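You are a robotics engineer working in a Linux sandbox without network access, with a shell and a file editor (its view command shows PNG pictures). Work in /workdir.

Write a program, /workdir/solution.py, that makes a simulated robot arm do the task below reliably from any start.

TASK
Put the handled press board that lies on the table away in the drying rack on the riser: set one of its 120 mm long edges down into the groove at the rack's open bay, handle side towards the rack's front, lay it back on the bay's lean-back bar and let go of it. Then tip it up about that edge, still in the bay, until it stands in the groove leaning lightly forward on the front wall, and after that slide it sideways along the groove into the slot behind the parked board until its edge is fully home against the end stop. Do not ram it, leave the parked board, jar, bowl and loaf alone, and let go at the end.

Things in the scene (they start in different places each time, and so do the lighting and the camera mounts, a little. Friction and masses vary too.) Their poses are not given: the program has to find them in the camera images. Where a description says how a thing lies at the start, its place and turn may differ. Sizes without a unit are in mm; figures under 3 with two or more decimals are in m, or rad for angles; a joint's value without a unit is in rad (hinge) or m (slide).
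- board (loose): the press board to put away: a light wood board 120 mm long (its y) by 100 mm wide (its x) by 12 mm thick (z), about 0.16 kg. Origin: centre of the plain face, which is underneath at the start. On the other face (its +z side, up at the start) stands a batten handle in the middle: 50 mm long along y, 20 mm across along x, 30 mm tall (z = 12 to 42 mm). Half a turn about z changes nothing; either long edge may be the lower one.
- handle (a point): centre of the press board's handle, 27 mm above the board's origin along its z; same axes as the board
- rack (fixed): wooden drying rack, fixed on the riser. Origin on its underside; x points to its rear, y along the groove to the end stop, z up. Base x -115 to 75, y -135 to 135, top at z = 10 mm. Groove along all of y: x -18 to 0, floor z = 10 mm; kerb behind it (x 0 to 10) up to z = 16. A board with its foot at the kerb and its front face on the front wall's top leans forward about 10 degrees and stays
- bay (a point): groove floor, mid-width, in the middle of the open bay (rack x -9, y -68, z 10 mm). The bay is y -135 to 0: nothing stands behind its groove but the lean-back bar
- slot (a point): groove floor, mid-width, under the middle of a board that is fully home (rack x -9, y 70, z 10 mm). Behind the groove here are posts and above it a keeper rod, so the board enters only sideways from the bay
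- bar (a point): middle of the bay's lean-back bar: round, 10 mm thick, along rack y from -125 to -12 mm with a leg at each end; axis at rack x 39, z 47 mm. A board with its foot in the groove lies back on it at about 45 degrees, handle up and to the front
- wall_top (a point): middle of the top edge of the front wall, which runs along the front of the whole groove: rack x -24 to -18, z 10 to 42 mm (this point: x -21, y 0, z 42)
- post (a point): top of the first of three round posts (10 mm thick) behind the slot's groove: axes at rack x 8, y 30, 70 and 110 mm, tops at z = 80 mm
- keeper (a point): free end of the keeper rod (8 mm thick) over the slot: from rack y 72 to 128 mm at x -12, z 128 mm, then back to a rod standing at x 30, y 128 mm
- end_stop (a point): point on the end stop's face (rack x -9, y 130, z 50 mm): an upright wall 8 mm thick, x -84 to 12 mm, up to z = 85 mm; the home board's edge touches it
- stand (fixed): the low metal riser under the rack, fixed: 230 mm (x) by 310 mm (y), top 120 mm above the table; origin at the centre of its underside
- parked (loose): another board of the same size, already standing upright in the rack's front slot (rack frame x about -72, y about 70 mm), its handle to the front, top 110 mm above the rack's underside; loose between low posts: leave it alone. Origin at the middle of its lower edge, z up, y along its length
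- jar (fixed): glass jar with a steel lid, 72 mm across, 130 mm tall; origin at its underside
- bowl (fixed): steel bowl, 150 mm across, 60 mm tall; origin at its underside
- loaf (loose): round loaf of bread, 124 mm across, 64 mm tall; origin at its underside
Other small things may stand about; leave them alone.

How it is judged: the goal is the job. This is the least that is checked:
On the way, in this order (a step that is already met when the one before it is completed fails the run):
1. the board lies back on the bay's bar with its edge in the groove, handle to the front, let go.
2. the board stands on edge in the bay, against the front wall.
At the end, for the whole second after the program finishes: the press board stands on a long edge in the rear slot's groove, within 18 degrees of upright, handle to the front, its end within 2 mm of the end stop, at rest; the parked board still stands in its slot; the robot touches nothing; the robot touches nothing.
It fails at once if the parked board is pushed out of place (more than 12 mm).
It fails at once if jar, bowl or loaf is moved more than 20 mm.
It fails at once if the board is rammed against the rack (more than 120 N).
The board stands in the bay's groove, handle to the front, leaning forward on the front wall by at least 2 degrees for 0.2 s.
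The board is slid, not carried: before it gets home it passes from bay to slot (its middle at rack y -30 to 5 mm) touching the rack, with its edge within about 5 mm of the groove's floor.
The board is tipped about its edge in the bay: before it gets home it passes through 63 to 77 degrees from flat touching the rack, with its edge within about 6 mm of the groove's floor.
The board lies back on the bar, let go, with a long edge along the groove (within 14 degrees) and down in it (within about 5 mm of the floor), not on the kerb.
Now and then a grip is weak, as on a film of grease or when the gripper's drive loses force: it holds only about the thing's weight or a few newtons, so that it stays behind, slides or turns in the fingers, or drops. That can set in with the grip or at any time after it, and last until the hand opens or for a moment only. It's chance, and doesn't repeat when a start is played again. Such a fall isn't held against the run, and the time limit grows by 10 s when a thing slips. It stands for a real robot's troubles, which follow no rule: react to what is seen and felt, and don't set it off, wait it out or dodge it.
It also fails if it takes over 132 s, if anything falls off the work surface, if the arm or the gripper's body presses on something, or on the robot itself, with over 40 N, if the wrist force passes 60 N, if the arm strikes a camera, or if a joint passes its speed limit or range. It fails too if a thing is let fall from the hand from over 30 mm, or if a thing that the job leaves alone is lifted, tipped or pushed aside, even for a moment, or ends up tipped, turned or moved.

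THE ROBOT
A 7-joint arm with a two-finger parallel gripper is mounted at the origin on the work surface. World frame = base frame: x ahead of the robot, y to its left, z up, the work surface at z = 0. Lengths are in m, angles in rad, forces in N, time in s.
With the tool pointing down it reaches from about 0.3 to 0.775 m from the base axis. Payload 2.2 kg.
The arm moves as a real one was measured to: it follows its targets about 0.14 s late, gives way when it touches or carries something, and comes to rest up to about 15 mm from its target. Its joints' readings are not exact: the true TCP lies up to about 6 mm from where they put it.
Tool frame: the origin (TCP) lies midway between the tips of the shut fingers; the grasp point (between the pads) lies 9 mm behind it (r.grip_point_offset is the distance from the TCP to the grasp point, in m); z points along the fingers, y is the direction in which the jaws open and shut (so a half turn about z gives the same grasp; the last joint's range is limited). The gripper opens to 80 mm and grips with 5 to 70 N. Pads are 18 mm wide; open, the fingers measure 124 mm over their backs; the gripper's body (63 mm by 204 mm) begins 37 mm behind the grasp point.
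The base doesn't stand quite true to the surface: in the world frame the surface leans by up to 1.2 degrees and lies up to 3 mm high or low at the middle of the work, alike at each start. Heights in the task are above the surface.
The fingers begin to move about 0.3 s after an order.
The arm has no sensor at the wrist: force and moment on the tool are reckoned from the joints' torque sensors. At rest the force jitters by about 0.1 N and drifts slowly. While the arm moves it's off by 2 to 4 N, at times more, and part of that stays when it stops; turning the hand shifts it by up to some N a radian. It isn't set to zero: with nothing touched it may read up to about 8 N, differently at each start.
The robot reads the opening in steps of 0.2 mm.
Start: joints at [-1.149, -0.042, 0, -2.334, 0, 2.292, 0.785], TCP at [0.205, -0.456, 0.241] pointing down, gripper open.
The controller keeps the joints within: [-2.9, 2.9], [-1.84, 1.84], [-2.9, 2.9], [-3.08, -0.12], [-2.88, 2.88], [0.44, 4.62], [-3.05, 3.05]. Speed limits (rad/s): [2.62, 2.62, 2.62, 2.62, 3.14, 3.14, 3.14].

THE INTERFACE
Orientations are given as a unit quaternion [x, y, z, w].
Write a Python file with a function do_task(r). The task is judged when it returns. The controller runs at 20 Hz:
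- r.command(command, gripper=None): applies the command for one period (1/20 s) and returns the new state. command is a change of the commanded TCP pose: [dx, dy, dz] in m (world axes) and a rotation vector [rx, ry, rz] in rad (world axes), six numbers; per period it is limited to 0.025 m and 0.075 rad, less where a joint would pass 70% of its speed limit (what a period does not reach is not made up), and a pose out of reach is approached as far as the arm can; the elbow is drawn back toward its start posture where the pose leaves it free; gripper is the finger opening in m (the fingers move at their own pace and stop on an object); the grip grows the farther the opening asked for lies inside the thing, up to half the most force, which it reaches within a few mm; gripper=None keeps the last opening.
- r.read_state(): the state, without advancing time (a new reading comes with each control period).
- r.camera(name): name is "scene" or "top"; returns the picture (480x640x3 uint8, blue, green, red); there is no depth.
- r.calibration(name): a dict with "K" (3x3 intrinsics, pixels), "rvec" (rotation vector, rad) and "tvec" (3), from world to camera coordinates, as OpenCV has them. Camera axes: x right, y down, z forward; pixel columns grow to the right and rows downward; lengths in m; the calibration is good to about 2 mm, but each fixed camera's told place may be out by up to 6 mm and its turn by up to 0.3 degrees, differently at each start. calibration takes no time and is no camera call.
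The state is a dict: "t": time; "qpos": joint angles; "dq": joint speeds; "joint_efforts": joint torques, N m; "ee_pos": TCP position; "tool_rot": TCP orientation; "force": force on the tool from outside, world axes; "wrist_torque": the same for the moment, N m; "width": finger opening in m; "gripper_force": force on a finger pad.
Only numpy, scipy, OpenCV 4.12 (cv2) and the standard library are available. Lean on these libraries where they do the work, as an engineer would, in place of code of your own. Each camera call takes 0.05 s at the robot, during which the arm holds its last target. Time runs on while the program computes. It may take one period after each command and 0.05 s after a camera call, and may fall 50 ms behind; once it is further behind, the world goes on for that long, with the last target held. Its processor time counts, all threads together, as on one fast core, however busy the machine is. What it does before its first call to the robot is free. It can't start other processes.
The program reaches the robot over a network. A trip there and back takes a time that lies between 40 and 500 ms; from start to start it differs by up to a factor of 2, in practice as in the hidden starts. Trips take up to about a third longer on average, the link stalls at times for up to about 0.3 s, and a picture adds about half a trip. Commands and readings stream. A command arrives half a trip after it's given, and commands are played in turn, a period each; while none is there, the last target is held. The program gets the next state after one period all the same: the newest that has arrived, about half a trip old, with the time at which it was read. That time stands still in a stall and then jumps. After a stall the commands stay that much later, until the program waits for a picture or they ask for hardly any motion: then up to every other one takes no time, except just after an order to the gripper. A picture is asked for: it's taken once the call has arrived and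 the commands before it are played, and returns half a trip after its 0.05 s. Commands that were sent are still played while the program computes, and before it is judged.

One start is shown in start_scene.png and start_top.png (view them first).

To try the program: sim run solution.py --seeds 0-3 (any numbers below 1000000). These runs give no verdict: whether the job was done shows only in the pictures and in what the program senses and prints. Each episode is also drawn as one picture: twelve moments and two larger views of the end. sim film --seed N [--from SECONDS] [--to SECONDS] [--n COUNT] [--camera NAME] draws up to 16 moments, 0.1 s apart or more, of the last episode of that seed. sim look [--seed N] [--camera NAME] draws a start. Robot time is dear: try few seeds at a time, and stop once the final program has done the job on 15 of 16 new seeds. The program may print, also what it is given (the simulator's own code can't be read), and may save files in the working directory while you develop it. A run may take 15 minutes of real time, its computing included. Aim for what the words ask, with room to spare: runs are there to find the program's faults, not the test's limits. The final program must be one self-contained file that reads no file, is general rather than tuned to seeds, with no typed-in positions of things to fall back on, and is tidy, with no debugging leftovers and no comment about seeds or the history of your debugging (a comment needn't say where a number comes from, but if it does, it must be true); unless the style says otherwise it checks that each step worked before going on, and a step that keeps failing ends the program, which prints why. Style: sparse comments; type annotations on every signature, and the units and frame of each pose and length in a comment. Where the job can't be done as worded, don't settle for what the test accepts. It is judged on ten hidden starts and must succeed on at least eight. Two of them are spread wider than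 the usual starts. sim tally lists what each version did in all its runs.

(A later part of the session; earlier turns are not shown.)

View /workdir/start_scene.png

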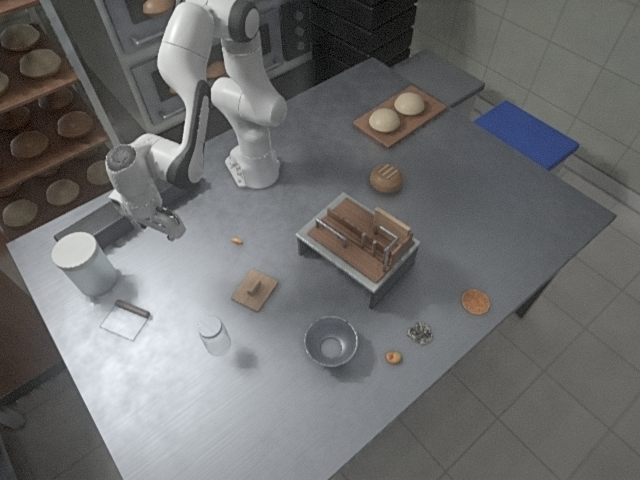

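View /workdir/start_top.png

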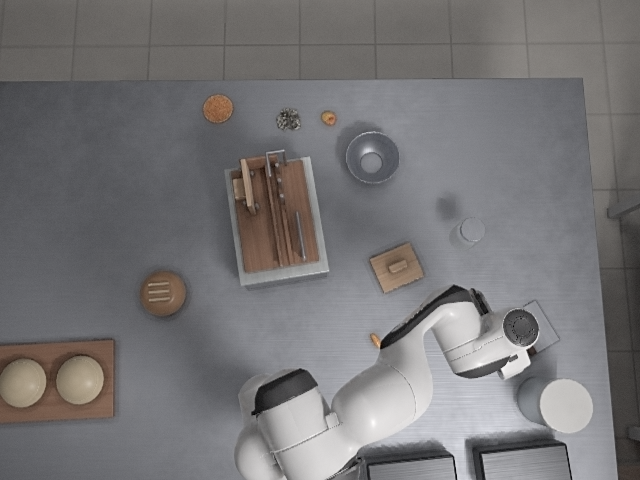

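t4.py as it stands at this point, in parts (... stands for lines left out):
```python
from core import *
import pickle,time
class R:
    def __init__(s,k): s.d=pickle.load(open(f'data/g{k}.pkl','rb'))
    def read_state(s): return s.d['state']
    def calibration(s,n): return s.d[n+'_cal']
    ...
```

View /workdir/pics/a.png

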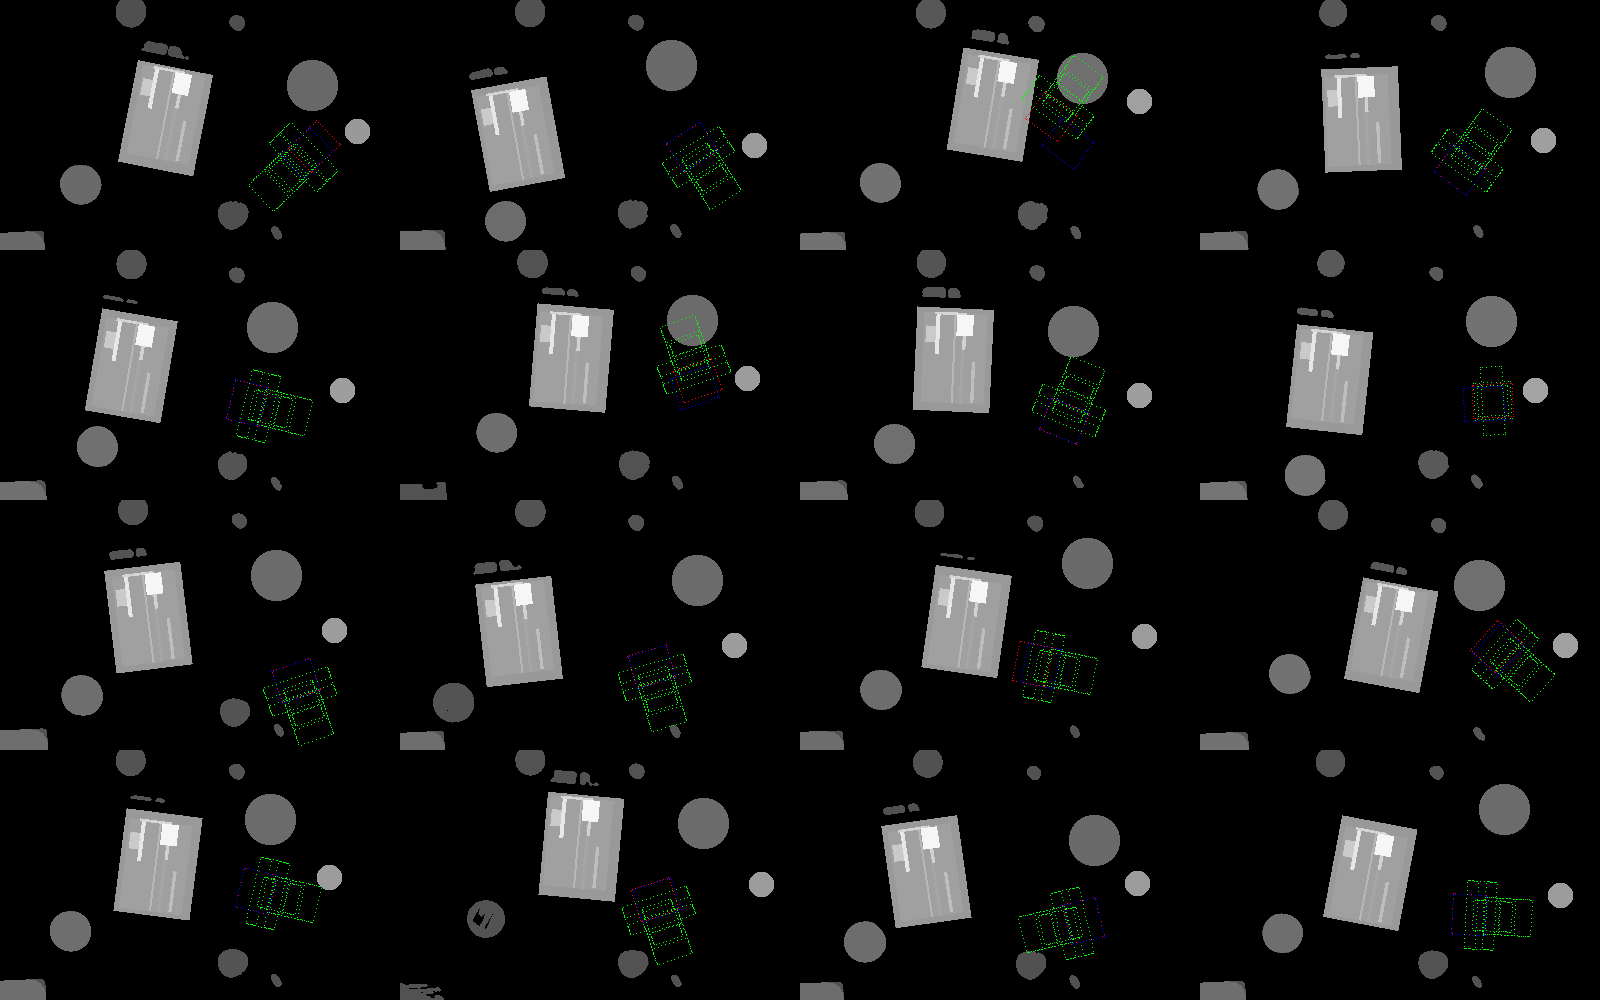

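```bash
cd /workdir; sim run dev.py --seeds 3
```

```text
seed 3: ran (64.55 s, 1.56 s of it while the program computed)
  peaks (forces smoothed over 0.04 s; joint_speed as a share of its limit): {'wrist_N': 22.55, 'joint_speed': 0.36}
  printed:
    TOUCH [ 2.6  0.  -5.4] [-33.0 -104.3 30.0 | pitch -179.9 yaw 179.9 roll 0.1]
    GRASP [389.9 -180.8 -1.7 | pitch -0.0 yaw -36.0 roll 0.0] 0.05 True 0.024 10.8083
    DOWN [2.1 0.2 2.2 | pitch 0.1 yaw -0.1 roll -0.0] 18.85
    GRIP 0.049848 36.36682656593621 20.2583
    HELD [-1.3 -3.0 2.1 | pitch -0.6 yaw 0.5 roll 0.6] 0.54 27.3917
    PRE [29.0 -67.6 62.7 | pitch 50.1 yaw -0.1 roll -0.4] 29.65
    FLOOR True [23.2 -65.4 49.4 | pitch 50.3 yaw -0.1 roll 0.2] 32.4167
    REL [27.3 -62.6 45.4 | pitch 44.3 yaw -0.4 roll 0.6] 34.8917
    LOOK [27.1 -64.0 43.2 | pitch 41.6 yaw -0.0 roll 0.0] 0.55 [27.3 -63.6 44.4 | pitch 41.2 yaw -0.1 roll 1.6] 0.54
    TIP [-5.6 -65.0 97.0 | pitch 179.9 yaw -180.0 roll -0.7] [-6.1 -64.0 94.6 | pitch 180.0 yaw 180.0 roll 0.0] [ 2.2  0.3 -3.2] 47.1083
    LOOK [-9.3 -64.0 61.4 | pitch 100.6 yaw -0.0 roll 0.0] 0.57 [-11.2 -64.2 60.0 | pitch 100.6 yaw -2.3 roll 1.5] 0.59
    SLIDE True [-12.3 -38.1 72.4 | pitch -179.7 yaw -90.1 roll 0.3] 59.75
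    HOME True [-12.3 -38.1 72.4 | pitch -179.7 yaw -90.1 roll 0.3] 59.75
    LOOK [-9.0 26.4 61.3 | pitch 100.2 yaw -0.0 roll 0.0] 0.57 [-7.6 27.8 65.3 | pitch 100.1 yaw -1.4 roll 0.7] 0.59
    log 0 t 62.9833
seed 3 drawn, picture: /workdir/pics/film_18_3.png
1 run
```

View /workdir/pics/film_18_3.png

```bash
cd /workdir; cat > tr.py <<'E'
from core import *
import pickle,sys
np.set_printoptions(precision=1,suppress=True,linewidth=200)
L=pickle.load(open(f'data/r{sys.argv[1]}.pkl','rb')); a,b,n=float(sys.argv[2]),float(sys.argv[3]),int(sys.argv[4])
inv=np.linalg.inv(L['rack']); f0=L['steps'][0][0]['force']
for i,(s,tg,trim,off,g) in enumerate(L['steps']):
    if a<=s['t']<=b and i%n==0:
        P=lambda p:(inv[:3,:3]@p+inv[:3,3])*1e3
        print(f"{s['t']:.2f}",P(tg[:3]),P(s['ee_pos']+off),inv[:3,:3]@trim[:3]*1e3,inv[:3,:3]@(s['force']-f0),f"{s['width']*1e3:.1f} {s['gripper_force']:.0f}")
E
python3 tr.py 0 41 61 5; sim film --seed 3 --from 54 --to 61 --n 8
```

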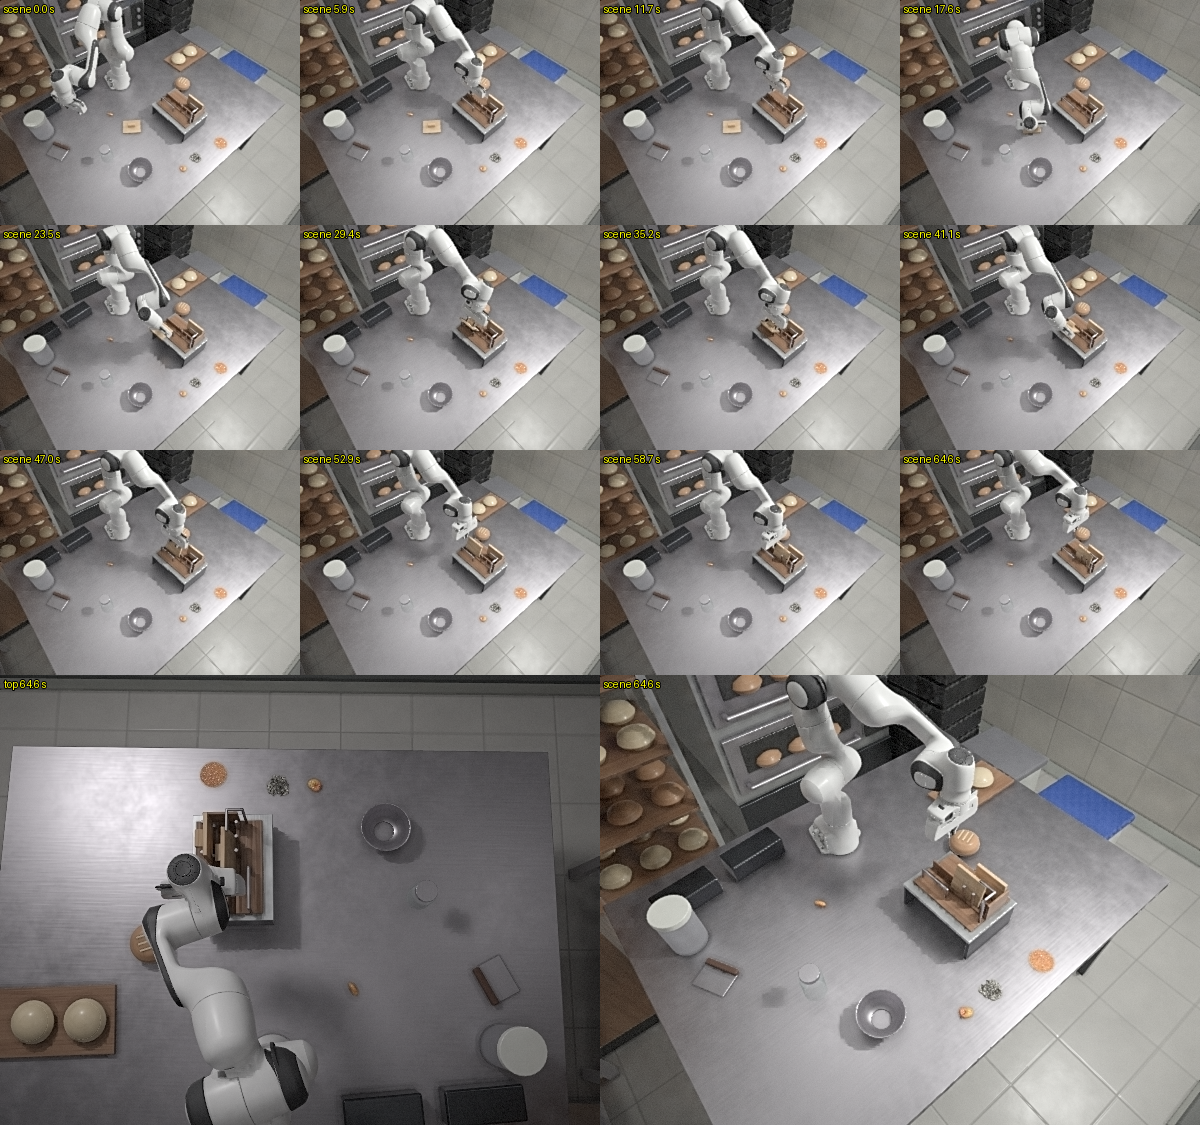

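```text
41.10 [ 64.5 -64.   60.7] [ 79.8 -64.7  50.4] [0.8 1.  4.9] [ 1.1 -1.8 -0.7] 44.9 0
41.32 [ 61.1 -64.   65.3] [ 76.3 -64.   50.6] [0.9 1.1 5.3] [ 1.5 -0.4 -2.4] 44.9 0
41.60 [ 57.2 -64.   69.6] [ 66.  -61.5  54.4] [1.1 1.  6.1] [ 0.8  0.5 -2.6] 44.9 0
41.86 [ 53.2 -64.   73.6] [ 61.3 -58.7  60.2] [1.7 0.1 6.5] [ 2.9 -1.1 -1.4] 44.9 0
42.10 [ 48.8 -64.   77.2] [ 57.9 -57.3  65.7] [ 2.4 -1.2  6.6] [ 3.5 -0.2 -3.3] 44.9 0
42.36 [ 44.2 -64.   80.7] [ 54.7 -56.5  71.1] [ 3.  -2.8  6.4] [ 1.3  0.2 -3.6] 44.9 0
42.60 [ 39.2 -64.   83.6] [ 51.8 -57.   75.2] [ 3.5 -4.5  6. ] [ 0.9  0.9 -3.2] 44.9 0
42.86 [ 34.2 -64.   86.3] [ 48.7 -58.4  79. ] [ 3.8 -6.   5.6] [ 2.   0.4 -3.4] 44.9 0
43.10 [ 28.8 -64.   88.4] [ 45.5 -60.1  82. ] [ 3.9 -7.1  5.1] [ 1.9  0.9 -3.5] 44.9 0
43.31 [ 23.4 -64.   90.4] [ 42.5 -61.4  84.2] [ 3.5 -7.8  4.8] [ 1.8 -0.2 -0.2] 44.9 0
43.61 [ 17.8 -64.   91.8] [ 36.2 -63.1  86.8] [ 3.2 -8.2  4.5] [ 2.5 -0.1 -1.8] 44.9 0
43.83 [ 12.1 -64.   93. ] [ 31.1 -64.1  88.3] [ 2.9 -8.3  4.3] [ 1.9 -1.9 -2.4] 44.9 0
44.04 [  6.3 -64.   93.6] [ 25.7 -64.8  89.5] [ 2.7 -8.3  4.3] [ 2.1 -0.3 -1.4] 44.9 0
44.32 [  3. -64.  94.] [ 18.9 -66.   90.3] [ 2.6 -7.9  4.5] [ 1.6  1.3 -1. ] 44.9 0
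44.59 [  0.  -64.   94.2] [ 12.2 -67.2  90.5] [ 2.7 -7.4  4.9] [ 1.2 -0.4 -2.3] 44.9 0
44.85 [ -3.7 -64.   94.4] [  6.5 -68.2  90.6] [ 2.8 -6.6  5.5] [ 1.  -0.3 -1.9] 44.9 0
45.09 [ -6.1 -64.   94.6] [  4.8 -68.4  90.8] [ 2.7 -5.6  6.2] [ 2.1 -1.  -1.9] 44.9 0
45.34 [ -6.1 -64.   94.6] [  2.1 -68.8  91.1] [ 2.5 -4.6  6.9] [ 1.7 -0.3 -2.6] 44.9 0
45.62 [ -6.1 -64.   94.6] [ -1.4 -69.   91.6] [ 2.1 -3.5  7.6] [ 1.2 -0.5 -3.1] 44.9 0
45.84 [ -6.1 -64.   94.6] [ -2.6 -68.6  92.2] [ 1.6 -2.4  8.2] [ 0.8 -0.2 -2.6] 44.9 0
46.09 [ -6.1 -64.   94.6] [ -3.2 -67.6  93.3] [ 0.8 -1.4  8.6] [ 1.4 -1.2 -3.2] 44.9 0
46.36 [ -6.1 -64.   94.6] [ -3.8 -66.5  94.4] [ 0.2 -0.7  8.8] [ 1.3 -1.2 -3.1] 44.9 0
46.54 [ -6.1 -64.   94.6] [ -4.3 -65.7  95.2] [-0.2 -0.3  8.7] [ 2.  -0.6 -3.4] 44.9 0
46.85 [ -6.1 -64.   94.6] [ -5.2 -65.1  96.3] [-0.6  0.1  8.5] [ 2.6  0.2 -2.9] 44.9 0
47.11 [ -6.1 -64.   94.6] [ -5.6 -65.   97. ] [-0.7  0.3  8. ] [ 2.   0.3 -3. ] 44.9 0
47.36 [ -0.1 -64.   94.6] [ -5.7 -65.1  97.5] [-0.8  0.5  7.4] [ 2.5  0.  -3.2] 44.9 0
47.55 [ 12.5 -64.   94.6] [ -5.7 -65.2  97.7] [-0.9  0.8  6.8] [ 2.3  0.1 -3.1] 44.9 0
47.85 [ 13.9 -64.   99.6] [ -4.  -65.3  97.8] [-0.9  1.1  6. ] [ 0.9  0.7 -2.3] 44.9 0
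48.11 [ 13.5 -65.2 134.7] [  6.5 -64.   97.6] [-0.9  1.3  5.3] [ 0.1 -1.  -1.9] 44.9 0
48.36 [ 10.8 -73.4 163.8] [ 10.7 -63.9  97.7] [-0.9  1.2  4.7] [-0.7  0.2 -2.2] 44.9 0
48.62 [  6.2 -87.  165. ] [ 10.4 -60.7 115.9] [-0.3  1.   4.7] [ 1.4 -0.7 -2.5] 32.5 0
48.86 [   1.5 -100.8  165. ] [ 10.  -62.6 152.9] [-0.3  1.   4.7] [ 0.6  0.  -2.3] 8.4 0
49.12 [  -3.1 -114.7  165. ] [  4.6 -72.4 166.9] [-0.3  1.   4.7] [ 1.6  1.4 -2.6] 4.0 0
49.34 [  -7.8 -128.5  165. ] [  0.6 -85.1 164.3] [-0.3  1.   4.7] [ 0.5  0.7 -0. ] 4.0 0
49.60 [ -12.4 -142.3  165. ] [ -4.1 -99.5 164. ] [-0.3  1.   4.7] [ 0.5  0.6 -1.8] 4.0 0
49.85 [ -15.5 -151.3  165. ] [  -8.5 -113.7  164.5] [-0.3  1.   4.7] [ 1.3 -0.3 -0.6] 4.0 0
51.58 [ -16.  -152.8  163.6] [ -17.6 -146.5  165.2] [-0.3  1.   4.7] [ 0.1  0.1 -1.9] 4.0 0
51.87 [ -16.  -151.6  131.4] [ -17.5 -146.5  165.2] [-0.3  1.   4.7] [ 0.2  0.1 -1.8] 4.0 0
52.10 [ -16.  -151.    83.8] [ -17.7 -146.4  164.6] [-0.1  0.2  4.7] [ 0.4  0.3 -0.9] 4.0 0
52.36 [ -16.  -151.    71.1] [ -18.8 -150.   145.2] [ 0.4 -0.8  4.7] [ 0.9 -1.6  0.1] 4.0 0
52.60 [ -16.  -151.    71.1] [ -20.5 -153.9  100.9] [ 0.4 -0.8  4.7] [ 0.6 -3.4 -1. ] 4.0 0
52.87 [ -16.  -151.    71.1] [ -20.4 -153.5   75.8] [ 1.1 -0.5  4.7] [ 1.5 -1.5 -1.3] 4.0 0
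53.10 [ -16.  -151.    71.1] [ -19.7 -152.9   74.8] [2.  0.1 4.4] [ 0.4 -1.8 -0.7] 4.0 0
53.36 [ -16.  -151.    71.1] [ -18.8 -152.5   74.9] [2.7 0.5 3.6] [-0.4 -2.1 -0.9] 4.0 0
53.59 [ -16.  -151.    71.1] [ -18.  -151.8   75.2] [3.3 0.7 2.7] [ 0.1 -2.3 -2.2] 4.0 0
53.84 [ -16.  -151.    71.1] [ -17.3 -151.    75.6] [3.6 0.8 1.8] [ 0.2 -2.7 -2.1] 4.0 0
54.08 [ -16.  -151.    71.1] [ -16.7 -150.4   75.7] [3.9 0.8 0.7] [ 0.2 -2.7 -1.3] 4.0 0
54.36 [ -16.  -149.5   71.1] [ -15.9 -150.5   75.1] [ 3.9  0.7 -0.2] [ 0.6 -2.  -0.6] 4.0 0
54.54 [ -16.  -142.    71.1] [ -15.6 -150.6   74.7] [ 3.9  0.7 -1.1] [ 0.3 -1.7 -0.5] 4.0 0
54.80 [ -16.  -134.5   71.1] [ -15.2 -150.9   74. ] [ 3.7  0.7 -1.8] [ 0.2 -2.   0.2] 4.0 0
55.04 [ -16.  -127.    71.1] [ -14.5 -149.7   72.5] [ 3.5  0.7 -2.4] [ 0.2 -2.6 -0.6] 4.0 0
55.36 [ -16.  -119.5   71.1] [ -13.1 -144.5   70.3] [ 2.9  0.7 -2.4] [ 0.7 -2.7 -0.2] 4.0 0
55.58 [ -16.  -112.    71.1] [ -13.1 -137.5   70. ] [ 2.3  0.7 -2.1] [ 1.1 -3.8 -1.2] 4.0 0
55.86 [ -16.  -104.5   71.1] [ -13.3 -129.5   69.3] [ 1.6  0.7 -1.8] [ 0.8 -8.2  2.5] 4.0 3
56.11 [-16.  -97.   71.1] [ -13.2 -125.7   69.7] [ 1.   0.7 -1.5] [ 2.  -5.8 -0.5] 4.0 1
56.36 [-16.  -89.5  71.1] [ -13.1 -118.2   69.7] [ 0.4  0.7 -1.1] [ 2.5 -6.4 -1.6] 4.0 2
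56.60 [-16.  -82.   71.1] [ -13.1 -112.    69.9] [-0.3  0.7 -0.8] [ 1.7 -6.6  0.4] 4.0 3
56.82 [-16.  -74.5  71.1] [ -13.  -106.5   70. ] [-1.   0.7 -0.6] [ 2.  -8.   0.8] 4.0 3
57.11 [-16.  -67.   71.1] [-13.  -99.2  70.3] [-1.7  0.7 -0.3] [ 3.7 -8.9  1.5] 4.0 3
57.32 [-16.  -59.5  71.1] [-12.9 -94.1  70.5] [-2.4  0.7 -0.2] [ 2.  -9.3  1.4] 4.0 4
57.61 [-16.  -52.   71.1] [-12.8 -86.9  70.7] [-3.1  0.7 -0.1] [  2.9 -10.    2.6] 4.0 4
57.84 [-16.  -44.5  71.1] [-12.8 -81.2  70.9] [-3.8  0.7  0. ] [  4.2 -11.    2.2] 4.0 5
58.09 [-16.  -37.   71.1] [-12.7 -75.1  71.2] [-4.5  0.7  0. ] [  5.4 -12.6   2.8] 4.0 5
58.34 [-16.  -29.5  71.1] [-12.7 -69.1  71.4] [-5.3  0.7  0. ] [  4.4 -13.8   3.7] 4.0 6
58.55 [-16.  -22.   71.1] [-12.6 -64.1  71.6] [-6.   0.7 -0.1] [  4.3 -14.4   3.5] 4.0 6
58.85 [-16.  -14.5  71.1] [-12.6 -56.9  71.9] [-6.8  0.7 -0.2] [  4.1 -16.9   2.8] 4.0 7
59.11 [-16.   -9.   71.1] [-12.5 -50.8  72.1] [-7.6  0.7 -0.4] [  5.  -16.    4.3] 4.0 7
59.35 [-16.   -9.   71.1] [-12.4 -45.   72.4] [-8.4  0.7 -0.7] [  6.2 -18.2   3.8] 4.0 8
59.60 [-16.   -9.   71.1] [-12.4 -39.4  72.5] [-9.2  0.7 -1. ] [  7.4 -18.9   6.8] 4.0 8
59.84 [-16.  -38.7  71.1] [-12.3 -38.   72.4] [-10.1   0.7  -1.3] [  6.4 -19.5   7.6] 4.0 9
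60.11 [-16.  -50.1  71.1] [-12.4 -38.1  72.4] [-10.9   0.7  -1.6] [  6.8 -19.2   7.4] 4.0 9
60.34 [-16.  -62.1  71.1] [-13.1 -38.5  71.6] [-11.7   0.7  -1.9] [ 3.6 -8.7  2.5] 4.0 4
60.61 [-16.  -63.1  76.1] [-24.6 -41.2  66.9] [-11.4   0.7  -1.6] [ 0.7  0.1 -1.5] 4.0 0
60.85 [-16.6 -63.9 116.5] [-26.1 -48.6  61. ] [-9.2  0.6 -0.1] [ 0.6 -1.   0.1] 4.0 0
picture: /workdir/pics/part_0_3.png
```

```bash
cd /workdir; python3 - <<'E'
s=open('part1.py').read()
s=s.replace("import itertools\n","import copy\nimport itertools\n").replace("from collections import deque","from collections import Counter, deque")
a=s.index("class View:"); b=s.index("    @staticmethod\n    def slopes")
s=s[:a]+'''class View:
    """One picture and its camera."""

    def __init__(self, image: Array, intrinsics: Array, camera: Array) -> None:
        self.intrinsics, self.camera = intrinsics, camera  # pixels; the camera's pose
        blue, green, red = cv2.split(np.log(cv2.GaussianBlur(image.astype(np.float32), (0, 0), 0.6) + 12))
        self.features = cv2.merge([(red + green + blue) / 3, 1.5 * (red - blue), 2 * (red - green)])
        warmth = red - blue
        self.wood = np.clip((warmth - np.median(warmth[::4, ::4]) - 0.08) / 0.15, 0, 1)
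        self.near_wood = cv2.dilate(self.wood, np.ones((3, 3)))
        self.gradient = self.slopes(self.features)
        self.change: tuple[Array, Array] | None = None

    def since(self, earlier: View) -> View:
        """This view with only the wood and the wooden edges that `earlier` did not show."""
        view, difference = copy.copy(self), self.features - earlier.features
        view.change = self.slopes(difference)
        view.wood = self.wood * np.clip(np.linalg.norm(difference, axis=-1) / 0.12 - 0.7, 0, 1)
        return view

'''+s[b:]
open('part1.py','w').write(s)

s=open('part2.py').read()
s=s.replace("HAND_POINTS = edge_samples(HAND[:3], 0.012)[0]  # m, tool frame; the fingers stay over the board","HAND_POINTS = edge_samples(HAND, 0.012)[0]  # m, tool frame")
a=s.index("# ---------------------------------------------------------------- the job")
s=s[:a]+'''# ---------------------------------------------------------------- the job

GRIP_LEAN = np.radians(30)  # hand against the board's normal: keeps its body off the parked board in the bay
ENTRY_PITCH = np.radians(50)  # rad from flat, while the edge goes into the groove
CRUISE_Z = 0.165  # m, rack frame: TCP height that clears everything
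GOOD_MATCH, FAIR_MATCH = 0.42, 0.33
TRIES = 4
HALF_TURN = pose(rotvec=(0, 0, np.pi))
# Tool poses in the board frame: jaws on the handle's ends, fingertips down on the plate.
BAY_GRIPS = [tool_pose((-FINGER_HALF_WIDTH * np.sin(GRIP_LEAN), 0,
                        BOARD_THICKNESS + FINGER_HALF_WIDTH * np.sin(GRIP_LEAN)), flip, (0, GRIP_LEAN, 0))
             for flip in (0, np.pi)]


def in_groove(y: float, pitch: float) -> Array:
    """Pose, rack frame, of a board at y (m) that stands on the groove's floor and touches the front wall."""
    if pitch <= np.pi / 2:
        return on_foot(WALL_BACK_X + BOARD_THICKNESS * np.sin(pitch), y, FLOOR_Z, pitch)
    lean = pitch - np.pi / 2
    front = WALL_BACK_X + (WALL_TOP_Z - FLOOR_Z) * np.tan(lean)
    return on_foot(front + BOARD_THICKNESS * np.cos(lean), y, FLOOR_Z + BOARD_THICKNESS * np.sin(lean), pitch)


def pitch_of(board: Array) -> float:
    """Angle (rad) from flat of a board pose in the rack frame; a right angle is upright, handle to the front."""
    return float(np.arctan2(-board[0, 2], board[2, 2]))


def raised(frame: Array, height: float) -> Array:
    """`frame` moved up by `height` (m)."""
    return pose((0, 0, height)) @ frame


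def shifts(longest: float, step: float) -> list[Array]:
    """Level world shifts (m) in all directions, `step` (m) apart in length, the shortest first."""
    return [np.zeros(3)] + [length * np.array([np.cos(angle), np.sin(angle), 0])
                            for length in np.arange(step, longest + step / 2, step)
                            for angle in np.radians(np.arange(0, 360, 20))]


@dataclass
class Grasp:
    """A way to hold the board where it lies."""

    board: Array  # pose, with the +x side to the hand
    grip: Array  # tool pose in the board frame
    room: float  # m round the hand


class Job:
    """What is known of the scene, and the steps of the task."""

    def __init__(self, robot: Any) -> None:
        self.robot, self.arm = robot, Arm(robot)
        self.out_of_view = pose((0, 0, 0.08), (0, 0, -0.35)) @ self.arm.tool
        self.arm.move(raised(self.arm.tool, 0.05), self.out_of_view)
        self.arm.wait(0.2)
        self.calibrations = [robot.calibration(name) for name in ("top", "scene")]
        self.cameras = [np.linalg.inv(pose(c["tvec"], c["rvec"])) for c in self.calibrations]
        views = self.background = self.look()
        self.rack, corrections = find_rack(*views)
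        for camera, correction in zip(self.cameras, corrections):
            camera[:3, 3] += correction
        self.to_rack = np.linalg.inv(self.rack)
        self.riser = find_riser(views, self.rack)
        self.board, match = find_on_table(views, self.riser)
        if match < FAIR_MATCH:
            raise Failure("the board is not to be seen on the table")
        self.terrain = Terrain(views, self.rack, self.riser, self.board)
        self.grip = BAY_GRIPS[0]  # tool pose in the frame of the board while it is held
        self.touched = self.grooved = self.laid = self.tipped = self.stopped = False

    # Seeing

    def look(self) -> list[View]:
        images = [self.robot.camera(name) for name in ("top", "scene")]
        return [View(image, calibration["K"], camera)
                for image, calibration, camera in zip(images, self.calibrations, self.cameras)]

    def changes(self, views: Sequence[View]) -> list[View]:
        return [view.since(earlier) for view, earlier in zip(views, self.background)]

    def screens(self) -> list[tuple[Array, Array]]:
        return [(self.rack, np.vstack([RACK, PARKED])), (self.arm.tool, HAND)]

    def fit_near(self, views: Sequence[View], board: Array, spread: Vector) -> tuple[Array, float]:
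        """Board pose within `spread` (m and rad, its own axes, about its handle) of `board`, and the match."""
        handle = pose(BOARD[1].mean(0))

        def place(rows: Array) -> Array:
            return board @ handle @ poses(rows) @ np.linalg.inv(handle)

        best, match = fit(views, BOARD, place, np.zeros(6), spread, self.screens(), rounds=25)
        return place(best[None])[0], match

    def fit_widely(self, views: Sequence[View], boards: Sequence[Array]) -> tuple[Array, float]:
        """The best board pose round any of the rough poses, and the match."""
        best, _ = max((self.fit_near(views, board, (0.02, 0.02, 0.022, 0.25, 0.3, 0.25)) for board in boards),
                      key=lambda result: result[1])
        return self.fit_near(views, best, (0.008, 0.008, 0.008, 0.12, 0.12, 0.08))

    def fit_in_groove(self, views: Sequence[View], y: float, pitch: float) -> tuple[Array, float]:
        """Pose of a board with its edge in the groove near rack y (m) and this pitch, and the match."""
        def place(rows: Array) -> Array:
            return self.rack @ np.array([pose((slack, 0, 0)) @ in_groove(*row) for *row, slack in rows])

        best, match = fit(views, BOARD, place, (y, pitch, 0.002), (0.03, 0.22, 0.003), self.screens(), rounds=14)
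        return place(best[None])[0], match

    def seen_in_groove(self, views: Sequence[View], *guesses: tuple[float, float]) -> bool:
        """Whether the board is in the groove near one of the (rack y in m, pitch) guesses; if so, note where."""
        board, match = max((self.fit_in_groove(views, *guess) for guess in guesses), key=lambda result: result[1])
        free, free_match = self.fit_near(views, board, (0.014, 0.014, 0.014, 0.12, 0.15, 0.12))
        print("LOOK", show(self.to_rack @ board), round(match, 2), show(self.to_rack @ free), round(free_match, 2), self.arm.state["t"])
        self.grooved = match > FAIR_MATCH and match > 0.85 * free_match
        if self.grooved:
            self.board = board
        return self.grooved

    def find_board(self) -> None:
        """Look for the board: first where it was left in the groove, then everywhere."""
        left = self.to_rack @ self.board
        if self.grooved and self.seen_in_groove(self.changes(self.look()), (left[1, 3], pitch_of(left))):
            return
        self.fly(self.out_of_view)
        self.arm.wait(0.2)
        views = self.look()
        self.board, match = find_on_table(views, self.riser)
        self.grooved = False
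        print("TABLE", show(self.board), round(match, 2))
        if match > 0.48:
            return
        views = self.changes(views)
        standing = [(y, LEANING_PITCH) for y in np.linspace(BAY_Y, HOME_Y, 4)]
        if self.seen_in_groove(views, (BAY_Y, LYING_PITCH), *standing):
            return
        height = self.rack[2, 3] + WALL_TOP_Z  # m, world z
        wood = views[0].flatten(views[0].wood, height) * ~beside(self.riser, RISER[0], 0.04)
        (x, y, yaw), = find_rectangles(wood, BOARD_WIDTH / 2, BOARD_LENGTH / 2, 1)
        rough = [pose((x, y, height), (0, 0, yaw + turn)) @ pose(rotvec=(0, pitch, 0))
                 for turn in (0, np.pi / 2) for pitch in (-0.5, 0, 0.5)]
        self.board, match = max((self.board, match), self.fit_widely(views, rough), key=lambda result: result[1])
        print("RACK", show(self.to_rack @ self.board), round(match, 2))
        if match < FAIR_MATCH:
            raise Failure("the board is not to be seen handle up, on the table or on the rack")

    # Moving

    def over_rack(self, x: float, y: float, z: float, across: bool = False, lean: Vector = (0, 0, 0)) -> Array:
        """Tool pose at rack x, y, z (m), jaws along the groove or `across` it, leaning by `lean` (rad, rack)."""
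        tool = self.rack @ tool_pose((x, y, z), across * np.pi / 2, lean)
        return min((tool, tool @ HALF_TURN), key=lambda option: (
            abs(wrist_turn(option)) > MAX_TURN,
            abs(coordinates(option)[5] - self.arm.target[5]) + 0.5 * abs(wrist_turn(option))))

    def cruising(self, tool: Array) -> Array:
        """`tool` raised to the height that clears everything."""
        return raised(tool, max(self.rack[2, 3] + CRUISE_Z - tool[2, 3], 0))

    def fly(self, *tools: Array, jaws: float | None = None) -> None:
        """Take the empty hand up, across, and down through the tool poses; `jaws` is an opening (m)."""
        self.arm.move(self.cruising(self.arm.aim), self.cruising(tools[0]), *tools, jaws=jaws)

    def carry(self, *boards: Array) -> None:
        """Take the held board through the poses, raised only as far as things on the way require."""
        knots = [self.arm.target, *(coordinates(board @ self.grip) for board in boards)]
        points = np.vstack([HAND_POINTS, transform(np.linalg.inv(self.grip), BOARD_POINTS)])
        tools = np.array([from_coordinates(v) for a, b in zip(knots, knots[1:]) for v in np.linspace(a, b, 12)])
        tools[:, 2, 3] = 0
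        height = self.terrain.depths(transform(tools, points))[-1].max()  # m, world z of the TCP
        path = [from_coordinates(np.array([*knot[:2], max(knot[2], height), *knot[3:]])) for knot in knots]
        self.arm.move(*path, boards[-1] @ self.grip, speed=0.25)

    def back_off(self) -> None:
        """After a setback: rest a board that is still held across the wall and the bar, and raise the hand."""
        if self.arm.held_width is not None:
            try:
                self.carry(self.rack @ pose((0.009, BAY_Y, 0.075), (0, -np.radians(9), 0)))
                self.arm.settle(0.004, 1.5)
                self.arm.probe(np.array([0, 0, -0.06]), 0.015, 4)
            except Setback as setback:
                print(f"Setback: {setback}.")
        self.arm.work_jaws(JAWS_OPEN if self.arm.state["width"] > 0.01 else 0.0)
        self.fly(self.cruising(self.arm.aim))

    # Planning

    def bay_grasp(self, board: Array) -> Grasp | None:
        """The reachable grasp with the most room with which the board can go into the bay."""
        options = []
        for side, grip in itertools.product((board, board @ HALF_TURN), BAY_GRIPS):
            tool, in_bay = side @ grip, self.rack @ in_groove(BAY_Y, ENTRY_PITCH) @ grip
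            if reachable(tool) and abs(wrist_turn(in_bay)) < MAX_TURN:
                room = float(self.terrain.clearance(transform(tool, HAND_POINTS)))
                turning = abs(wrist_turn(tool)) + 2 * abs(coordinates(in_bay)[5] - coordinates(tool)[5])
                options.append((min(room, 0.02) - 1e-4 * turning, Grasp(side, grip, room)))
        return max(options, key=lambda option: option[0])[1] if options else None

    def any_grasp(self) -> Grasp:
        """A grasp high on the handle with room for the hand, as square to the handle as may be."""
        options = []
        for turn, lean in itertools.product(np.radians(np.arange(0, 360, 15)), (0, -0.4, 0.4)):
            grip = pose(rotvec=(0, 0, turn)) @ tool_pose((0, 0, 0.026), 0, (0, lean, 0))
            tool = self.board @ grip
            room = float(self.terrain.clearance(transform(tool, HAND_POINTS)))
            if room > 0.005 and reachable(tool):
                awkward = abs(np.sin(2 * turn)) + abs(lean) + 0.1 * abs(wrist_turn(tool))
                options.append((min(room, 0.018) - 0.003 * awkward, Grasp(self.board, grip, room)))
        if not options:
            raise Failure("there is no room for the hand at the board's handle")
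        return max(options, key=lambda option: option[0])[1]

    def way_out(self, grasp: Grasp, candidates: Sequence[Array], enough: Callable[[Array], bool]) -> Array | None:
        """The first level shift (m, world) free for hand and board that gives a board pose good `enough`."""
        hand, board = transform(grasp.board @ grasp.grip, HAND_POINTS), transform(grasp.board, BOARD_POINTS)
        for shift in candidates:
            way = np.linspace(0, 1, 8)[:, None, None] * shift
            board_room = self.terrain.clearance(board + way)
            if (board_room[-1] > 0.014 and np.all(np.diff(np.minimum(board_room, 0.006)) >= 0)
                    and self.terrain.clearance(hand + way).min() >= min(grasp.room, 0.009)
                    and enough(pose(shift) @ grasp.board)):
                return shift
        return None

    # Steps

    def touch_rack(self) -> None:
        """Feel the base and the front wall, to tie the arm's readings to the pictures."""
        x, y, z = -0.055, -0.110, FLOOR_Z + 0.022  # m, rack frame: over open ground in front of the bay
        self.fly(self.over_rack(x, y, z + 0.03), jaws=0.0)
        self.arm.move(self.over_rack(x, y, z), speed=0.05)
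        if not self.arm.probe(np.array([0, 0, -0.045]), 0.016):
            raise Setback("the rack's base was not felt")
        self.arm.correct(self.rack[:3, 2] * (FLOOR_Z - (self.to_rack @ self.arm.tool)[2, 3]))
        self.arm.move(self.over_rack(x, y, z), speed=0.1)
        self.arm.wait(0.5)
        if not self.arm.probe(self.rack[:3, 0] * 0.06, 0.022):
            raise Setback("the front wall was not felt")
        contact = (self.to_rack @ self.arm.tool)[0, 3] + FINGER_HALF_WIDTH
        self.arm.correct(self.rack[:3, 0] * (WALL_FRONT_X - contact))
        print("TOUCH", self.to_rack[:3, :3] @ self.arm.offset * 1e3, show(self.to_rack @ self.arm.tool))
        self.arm.move(self.over_rack(x, y, z), speed=0.1)
        if np.linalg.norm(self.arm.offset) > 0.02:
            self.arm.correct(-self.arm.offset)
            raise Setback("the rack was not felt where it is seen")
        self.touched = True

    def draw_clear(self) -> None:
        """Draw the board along the table to where the hand has room to grip it for the bay."""
        def roomy(board: Array) -> bool:
            grasp = self.bay_grasp(board)
            return grasp is not None and grasp.room > 0.02

        grasp = self.any_grasp()
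        shift = self.way_out(grasp, shifts(0.16, 0.02)[1:], roomy)
        if shift is None:
            raise Failure("there is no way to draw the board clear")
        print("DRAW", show(grasp.grip), grasp.room, shift * 1e3, self.arm.state["t"])
        tool = grasp.board @ grasp.grip
        self.fly(raised(tool, 0.1), jaws=JAWS_OPEN)
        self.arm.settle(0.004, 1.5)
        self.arm.move(raised(tool, 0.025), speed=0.06)
        if self.arm.probe(np.array([0, 0, -0.025]), 0.02) and self.arm.tool[2, 3] > tool[2, 3] + 0.008:
            raise Setback("the fingers did not get down beside the handle")
        if self.arm.work_jaws(0.0) < HANDLE_WIDTH - 0.004:
            raise Setback("the fingers did not close on the handle")
        print("DRAWGRIP", self.arm.state["width"], show(np.linalg.inv(tool) @ self.arm.tool))
        start = raised(self.arm.aim, 0.006)
        self.arm.move(start, pose(shift) @ start, speed=0.06)
        self.arm.settle(0.004, 1.5)
        self.arm.work_jaws(JAWS_OPEN)

    def pick_up(self, grasp: Grasp, on_table: bool) -> None:
        """Grip the handle by its ends."""
        print("GRASP", show(grasp.board), grasp.room, self.arm.state["t"])
        self.grip, self.grooved = grasp.grip, False
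        tool = grasp.board @ grasp.grip
        normal = grasp.board[:3, 2]
        self.fly(pose(0.045 * normal) @ tool, jaws=JAWS_OPEN)
        self.arm.settle(0.005, 1.5)
        self.arm.move(pose(0.014 * normal) @ tool, speed=0.04)
        # On the table the plate gives the height; on the rack it might tilt if pressed.
        self.arm.probe(-(0.034 if on_table else 0.011) * normal, 0.012, 4)
        if not on_table:
            self.arm.settle(0.002, 1.5)
        print("DOWN", show(np.linalg.inv(tool) @ self.arm.tool), self.arm.state["t"])
        if (self.arm.tool - tool)[:3, 3] @ normal > 0.016:
            raise Setback("the fingers did not get down beside the handle")
        for _ in range(2):
            width = self.arm.work_jaws(0.0)
            print("GRIP", width, self.arm.state["gripper_force"], self.arm.state["t"])
            if abs(width - HANDLE_LENGTH) < 0.004 and self.arm.state["gripper_force"] > 12:
                self.arm.held_width = width
                return
            self.arm.work_jaws(JAWS_OPEN)
        raise Setback("the fingers did not get a firm hold of the handle")

    def check_grip(self) -> None:
        """See how the board sits in the fingers."""
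        self.arm.settle(0.004, 1.5)
        views = self.changes(self.look())
        self.arm.wait(PERIOD)
        tool = self.arm.tool
        expected = tool @ np.linalg.inv(self.grip)
        seen, match = self.fit_near(views, expected, (0.013, 0.015, 0.007, 0.02, 0.12, 0.02))
        print("HELD", show(np.linalg.inv(expected) @ seen), round(match, 2), self.arm.state["t"])
        if match < GOOD_MATCH:
            handle = pose(BOARD[1].mean(0))
            turned = [expected @ handle @ pose(rotvec=(0, a, 0)) @ np.linalg.inv(handle) for a in (0, 0.4, 0.8)]
            seen, match = max((seen, match), self.fit_widely(views, turned), key=lambda result: result[1])
            print("HELD2", show(np.linalg.inv(expected) @ seen), round(match, 2), self.arm.state["t"])
        if match < FAIR_MATCH:
            raise Setback("the board is not to be seen in the fingers")
        moved = np.linalg.inv(expected) @ seen
        self.grip = np.linalg.inv(pose(moved[:3, 3] * (1, 0, 1), (0, -pitch_of(moved), 0))) @ self.grip
        if abs(-pitch_of(self.grip @ tool_pose((0, 0, 0), 0)) - GRIP_LEAN) > np.radians(8):
            raise Setback("the board has turned in the fingers")
        # The jaws centre the handle, so what is left along them is the arm's own error.
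        self.arm.correct(expected[:3, 1] * moved[1, 3])

    def lower_into_groove(self) -> Array | None:
        """Feel the held board's edge down to the groove's floor; the edge's middle (m, rack frame) if it got there."""
        self.arm.move(self.rack @ on_foot(-0.003, BAY_Y, 0.024, ENTRY_PITCH) @ self.grip, speed=0.03)
        self.arm.settle(0.0025, 1.5)
        print("PRE", show(self.to_rack @ self.arm.tool @ np.linalg.inv(self.grip) @ pose((-.05, 0, 0))), self.arm.state["t"])
        felt = self.arm.probe(self.rack[:3, :3] @ (-0.009, 0, -0.024), 0.01, 4)
        board = self.to_rack @ self.arm.tool @ np.linalg.inv(self.grip)
        foot = (board @ pose((-BOARD_WIDTH / 2, 0, 0)))[:3, 3]
        print("FLOOR", felt, foot * 1e3, self.arm.state["t"])
        return foot if foot[2] < FLOOR_Z + 0.005 else None

    def lay_in_bay(self) -> None:
        """Set the board's edge into the groove, lay it back on the bar and let go."""
        on_table = self.board[2, 3] < self.terrain.table + RISER_TOP / 2
        grasp, shift = self.bay_grasp(self.board), None
        if grasp is not None and grasp.room > (0.011 if on_table else 0.005):
            shift = self.way_out(grasp, shifts(0.04, 0.01), lambda board: True) if on_table else np.zeros(3)
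        if shift is None:
            if not on_table:
                raise Failure("the board lies on the rack where the hand has no room to grip it")
            self.draw_clear()
            return
        self.pick_up(grasp, on_table)
        if shift.any():
            self.arm.move(pose(shift) @ raised(self.arm.aim, 0.01), speed=0.05)
        above = self.rack @ on_foot(-0.003, BAY_Y, 0.055, ENTRY_PITCH)
        # Flat and from the rear: should it slip, it lands handle up and away from the parked board.
        approach = [self.rack @ pose((x, BAY_Y, 0.08)) for x in (0.16, 0.03)] if on_table else []
        self.carry(*approach, above)
        for _ in range(2):
            self.check_grip()
            foot = self.lower_into_groove()
            if foot is not None:
                break
            self.arm.move(above @ self.grip, speed=0.05)
        else:
            raise Setback("the board's edge did not get down into the groove")
        self.board, self.grooved = self.rack @ on_foot(*foot, LYING_PITCH), True
        self.arm.move(self.board @ self.grip, speed=0.04)
        self.arm.wait(0.3)
        self.arm.work_jaws(JAWS_OPEN)
        self.fly(self.over_rack(-0.08, BAY_Y, CRUISE_Z))

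    def behind_top_edge(self, y: float, pitch: float, gap: float = 0) -> Array:
        """Tool pose with the fingers' sides `gap` (m) behind the top edge of a board in the groove at rack y (m)."""
        overlap = 0.016  # m of finger below the edge
        lean = max(np.pi / 2 - pitch, 0) / 2
        contact = transform(in_groove(y, pitch), np.array([[BOARD_WIDTH / 2, 0, 0]]))[0]
        contact[0] += overlap * np.tan(max(pitch - np.pi / 2, 0))
        tip = contact + Rotation.from_euler("y", lean).apply((FINGER_HALF_WIDTH + gap, 0, -overlap))
        return self.over_rack(*tip, lean=(0, lean, 0))

    def tip_up(self) -> None:
        """Push the top edge from behind with both fingers until the board leans on the front wall."""
        board = self.to_rack @ self.board
        y, start = board[1, 3], min(pitch_of(board), np.pi / 2)
        ready = self.behind_top_edge(y, start, 0.014)
        self.fly(ready @ pose((0, 0, -0.04)), jaws=0.045)
        self.arm.move(ready, speed=0.06)
        self.arm.settle(0.005, 1.5)
        self.arm.move(*(self.behind_top_edge(y, pitch) for pitch in np.linspace(start, np.pi / 2, 8)), speed=0.045)
        self.arm.move(self.behind_top_edge(y, LEANING_PITCH), speed=0.015)
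        self.arm.settle(0.003, 2)
        print("TIP", show(self.to_rack @ self.arm.tool), show(self.to_rack @ self.arm.aim), self.to_rack[:3, :3] @ (self.arm.state["force"] - self.arm.idle_force), self.arm.state["t"])
        self.board = self.rack @ in_groove(y, LEANING_PITCH)
        self.arm.move(self.behind_top_edge(y, LEANING_PITCH, 0.02), speed=0.06)
        self.fly(self.cruising(self.at_board_end(y, 0.018)))

    def at_board_end(self, y: float, gap: float) -> Array:
        """Tool pose with the fingertips `gap` (m) before the near end of a leaning board at rack y (m)."""
        contact = np.array([[0.012, -BOARD_LENGTH / 2, BOARD_THICKNESS / 2]])  # m, board frame
        tip = transform(in_groove(y, LEANING_PITCH), contact)[0] + (0.001, -FINGER_HALF_WIDTH - gap, 0)
        return self.over_rack(*tip, across=True, lean=(np.radians(8), 0, 0))

    def slide_home(self) -> None:
        """Push the board's near end along the groove until the end stop is felt."""
        board = self.to_rack @ self.board
        y, (rear, along) = board[1, 3], self.rack[:3, :2].T
        self.stopped = False
        self.arm.move(self.cruising(self.arm.aim), self.cruising(self.at_board_end(y, 0.018)), jaws=0.004)
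        self.arm.move(self.at_board_end(y, 0.018), speed=0.1)
        self.arm.settle(0.003, 2)
        blocked = self.arm.probe(along * 0.024, 0.02, 7)
        print("START", blocked, show(self.to_rack @ self.arm.tool), self.arm.state["t"])
        if not blocked:
            # Dragged forward, the board would wedge between wall and kerb, so ease it towards upright.
            ease = 0.004 if pitch_of(board) > np.radians(96) else 0  # m
            self.arm.move(pose(rear * ((self.arm.tool - self.arm.aim)[:3, 3] @ rear + ease)) @ self.arm.aim, speed=0.03)
            brisk = HOME_Y - y - 0.018  # m
            blocked = brisk > 0 and self.arm.probe(along * brisk, 0.03, 9)
            print("SLIDE", blocked, show(self.to_rack @ self.arm.tool), self.arm.state["t"])
        self.stopped = blocked or self.arm.probe(along * 0.045, 0.012, 7)
        print("HOME", self.stopped, show(self.to_rack @ self.arm.tool), self.arm.state["t"])
        y = (self.to_rack @ self.arm.tool)[1, 3] + FINGER_HALF_WIDTH + BOARD_LENGTH / 2
        self.board = self.rack @ in_groove(y, LEANING_PITCH)
        self.stopped &= y > HOME_Y - 0.005
        self.arm.move(pose(-0.025 * along) @ self.arm.aim, speed=0.06)
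        self.fly(self.over_rack(-0.05, -0.11, CRUISE_Z, across=True))

    def next_step(self) -> Callable[[], None] | None:
        """The step that the board, as last seen, calls for; None when the job is done."""
        if not self.touched:
            return self.touch_rack
        board = self.to_rack @ self.board
        y, pitch = board[1, 3], np.degrees(pitch_of(board))
        if not self.grooved or (pitch < 60 and abs(y - BAY_Y) > 0.02):
            return self.lay_in_bay
        if pitch < 60:
            self.laid, self.tipped = True, False
        elif not self.laid:
            raise Failure("the board stands in the groove without having lain on the bar")
        self.tipped |= pitch > 94.5
        if not self.tipped:
            return self.tip_up
        return None if self.stopped and y > HOME_Y - 0.003 and pitch < 108 else self.slide_home

    def run(self) -> None:
        tries: Counter[str] = Counter()
        while (step := self.next_step()) is not None:
            name = step.__name__.replace("_", " ")
            tries[name] += 1
            if tries[name] > TRIES:
                raise Failure(f"the step '{name}' has not worked in {TRIES} tries")
            print(f"{self.arm.state['t']:.0f} s: {name}")
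            try:
                step()
            except Setback as setback:
                print(f"Setback: {setback}.")
                self.back_off()
            if step != self.touch_rack:
                self.find_board()


def show(T: Array) -> str:
    return f"[{T[0,3]*1e3:.1f} {T[1,3]*1e3:.1f} {T[2,3]*1e3:.1f} | p {np.degrees(pitch_of(T)):.1f} y {np.degrees(np.arctan2(-T[0,1],T[1,1])):.1f} r {np.degrees(np.arcsin(T[2,1])):.1f}]"


def do_task(r: Any) -> None:
    cv2.setNumThreads(1)
    try:
        Job(r).run()
        print("Done: the board is home against the end stop.")
    except (Failure, Setback) as reason:
        print(f"Stopped: {reason}.")
'''
s=s.replace('''    def correct(self''','''    @property
    def aim(self) -> Array:
        """Tool pose that is being aimed at."""
        return from_coordinates(self.target)

    def correct(self''')
s=s.replace("abs(wrist_turn(tool)) < 2.7","abs(wrist_turn(tool)) < MAX_TURN").replace("LEVER = ","MAX_TURN = 2.6  # rad from mid range\nLEVER = ")
s=s.replace("""        if abs(-pitch_of(self.grip @ tool_pose((0, 0, 0), 0)) - GRIP_LEAN) > np.radians(8):""","""        if abs(np.arctan2(-self.grip[0, 2], -self.grip[2, 2]) - GRIP_LEAN) > np.radians(8):""")
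open('part2.py','w').write(s)
E
sh mk.sh; cat > t4.py <<'E'
from core import *
import pickle,time
class R:
    def __init__(s,k): s.d=pickle.load(open(f'data/g{k}.pkl','rb'))
    def read_state(s): return s.d['state']
    def command(s,*a): return s.d['state']
    def calibration(s,n): return s.d[n+'_cal']
    def camera(s,n): return s.d[n][0]
def plan(j):
    g=j.bay_grasp(j.board); sh=None
    if g and g.room>.011: sh=j.way_out(g,shifts(.04,.01),lambda b:True)
    if sh is not None: return 'direct',g,sh
    g=j.any_grasp(); sh=j.way_out(g,shifts(.16,.02)[1:],lambda b:(x:=j.bay_grasp(b)) is not None and x.room>.02)
    return 'draw' if sh is not None else 'NOWAY',g,sh
rng=np.random.default_rng(0); C=Counter()
for k in range(16):
    j=Job(R(k)); t=time.time(); w,g,sh=plan(j); print(k,w,g.room,show(g.grip),sh.round(3),f'{time.time()-t:.2f}')
    n=0
    while n<25:
        j.board=pose((rng.uniform(.3,.6),rng.uniform(-.4,-.05),j.terrain.table),(0,0,rng.uniform(0,3.14)))
        if j.terrain.clearance(transform(j.board@pose((0,0,0)),BOARD_POINTS*.85))<0 or j.terrain.clearance(j.board[:3,3][None])<.02: continue
        n+=1; t=time.time()
        try: w=plan(j)[0]
        except Failure: w='NOGRASP'
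        C[w]+=1
        if w[0]=='N' or time.time()-t>1: print('   ',w,show(j.board),j.terrain.clearance(transform(j.board,BOARD_POINTS)),round(time.time()-t,1))
print(C)
E
OMP_NUM_THREADS=1 python3 t4.py; sim run dev.py --seeds 2
```

```text
0 draw 0.018000000000000002 [0.0 0.0 26.0 | p 180.0 y 90.0 r 0.0] [-0.02   0.035  0.   ] 0.04
1 direct 0.024 [-4.5 0.0 16.5 | p 150.0 y -0.0 r 0.0] [0. 0. 0.] 0.00
2 draw 0.009000000000000001 [0.0 0.0 26.0 | p 180.0 y 105.0 r 0.0] [-0.061 -0.051  0.   ] 0.03
3 direct 0.024 [-4.5 0.0 16.5 | p 150.0 y -180.0 r 0.0] [0. 0. 0.] 0.00
4 direct 0.024 [-4.5 0.0 16.5 | p 150.0 y -0.0 r 0.0] [0. 0. 0.] 0.00
5 direct 0.015 [-4.5 0.0 16.5 | p 150.0 y -180.0 r 0.0] [0. 0. 0.] 0.00
6 direct 0.024 [-4.5 0.0 16.5 | p 150.0 y -0.0 r 0.0] [0. 0. 0.] 0.00
7 draw 0.024 [0.0 0.0 26.0 | p -180.0 y -90.0 r 0.0] [0.02  0.035 0.   ] 0.03
8 direct 0.024 [-4.5 0.0 16.5 | p 150.0 y -0.0 r 0.0] [0. 0. 0.] 0.00
9 direct 0.024 [-4.5 0.0 16.5 | p 150.0 y -0.0 r 0.0] [0. 0. 0.] 0.00
10 direct 0.024 [-4.5 0.0 16.5 | p 150.0 y -0.0 r 0.0] [0. 0. 0.] 0.00
11 direct 0.024 [-4.5 0.0 16.5 | p 150.0 y -0.0 r 0.0] [0. 0. 0.] 0.00
12 direct 0.024 [-4.5 0.0 16.5 | p 150.0 y -0.0 r 0.0] [0. 0. 0.] 0.00
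13 direct 0.024 [-4.5 0.0 16.5 | p 150.0 y -0.0 r 0.0] [0. 0. 0.] 0.00
14 direct 0.021 [-4.5 0.0 16.5 | p 150.0 y -180.0 r 0.0] [0. 0. 0.] 0.00
15 direct 0.024 [-4.5 0.0 16.5 | p 150.0 y -0.0 r 0.0] [0. 0. 0.] 0.00
Counter({'direct': 323, 'draw': 77})
seed 2: ran (116.42 s, 2.27 s of it while the program computed)
  peaks (forces smoothed over 0.04 s; joint_speed as a share of its limit): {'wrist_N': 18.88, 'joint_speed': 0.36}
  printed:
    1 s: touch rack
    TOUCH [-4.6  0.  -6. ] [-33.0 -105.9 32.1 | p -179.5 y -0.3 r -0.0]
    15 s: lay in bay
    DRAW [0.0 0.0 26.0 | p 180.0 y 120.0 r 0.0] 0.012 [-61.3 -51.4   0. ] 15.0333
    DRAWGRIP 0.020088 [-1.0 1.7 -2.8 | p -0.1 y -0.5 r -0.1]
    TABLE [482.7 -194.7 -1.5 | p -0.0 y 175.0 r 0.0] 0.62
    34 s: lay in bay
    DRAW [0.0 0.0 26.0 | p -180.0 y -60.0 r 0.0] 0.024 [-15.3 -12.9   0. ] 34.0833
    DRAWGRIP 0.01984 [1.9 -1.0 -2.7 | p -0.4 y 0.4 r -0.3]
    TABLE [467.1 -207.0 -2.9 | p -0.0 y 26.0 r 0.0] 0.62
    53 s: lay in bay
    GRASP [467.1 -207.0 -2.9 | p -0.0 y -154.0 r 0.0] 0.024 53.1583
    DOWN [-0.0 0.7 1.3 | p -0.2 y -0.1 r -0.2] 63.8167
    GRIP 0.049848 36.25141535885632 65.2083
    HELD [0.6 -4.3 3.5 | p -0.8 y 0.5 r 0.7] 0.54 72.625
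    PRE [-2.7 -68.4 24.5 | p 50.2 y -0.1 r -0.3] 74.875
    FLOOR True [ -7.5 -65.7  13.7] 77.5
    LOOK [27.9 -60.8 44.9 | p 44.3 y 0.0 r 0.0] 0.53 [27.8 -60.5 45.3 | p 43.7 y -0.9 r 0.9] 0.53 81.3167
    81 s: tip up
    TIP [-5.6 -63.5 98.3 | p 180.0 y 0.1 r 0.2] [-6.1 -60.8 94.6 | p -180.0 y -0.0 r 0.0] [-0.9 -1.8 -0.7] 92.6583
    LOOK [-10.2 -62.0 61.3 | p 99.9 y 0.0 r 0.0] 0.37 [-19.5 -70.8 47.1 | p 98.0 y -0.8 r 1.1] 0.38 95.525
    96 s: slide home
    START False [-17.5 -127.5 71.4 | p 179.9 y -90.2 r -0.2] 103.1
    SLIDE False [-13.6 -13.5 71.1 | p -179.4 y -89.7 r 0.6] 108.1583
    HOME True [-14.1 2.0 71.7 | p -179.9 y -90.0 r 0.1] 111.2167
    LOOK [-10.0 71.1 61.3 | p 100.1 y 0.0 r 0.0] 0.51 [-23.3 63.6 55.1 | p 93.0 y 3.7 r -1.5] 0.53 113.0333
    Done: the board is home against the end stop.
    log 1 t 114.8167
seed 2 drawn, picture: /workdir/pics/film_19_2.png
1 run
```

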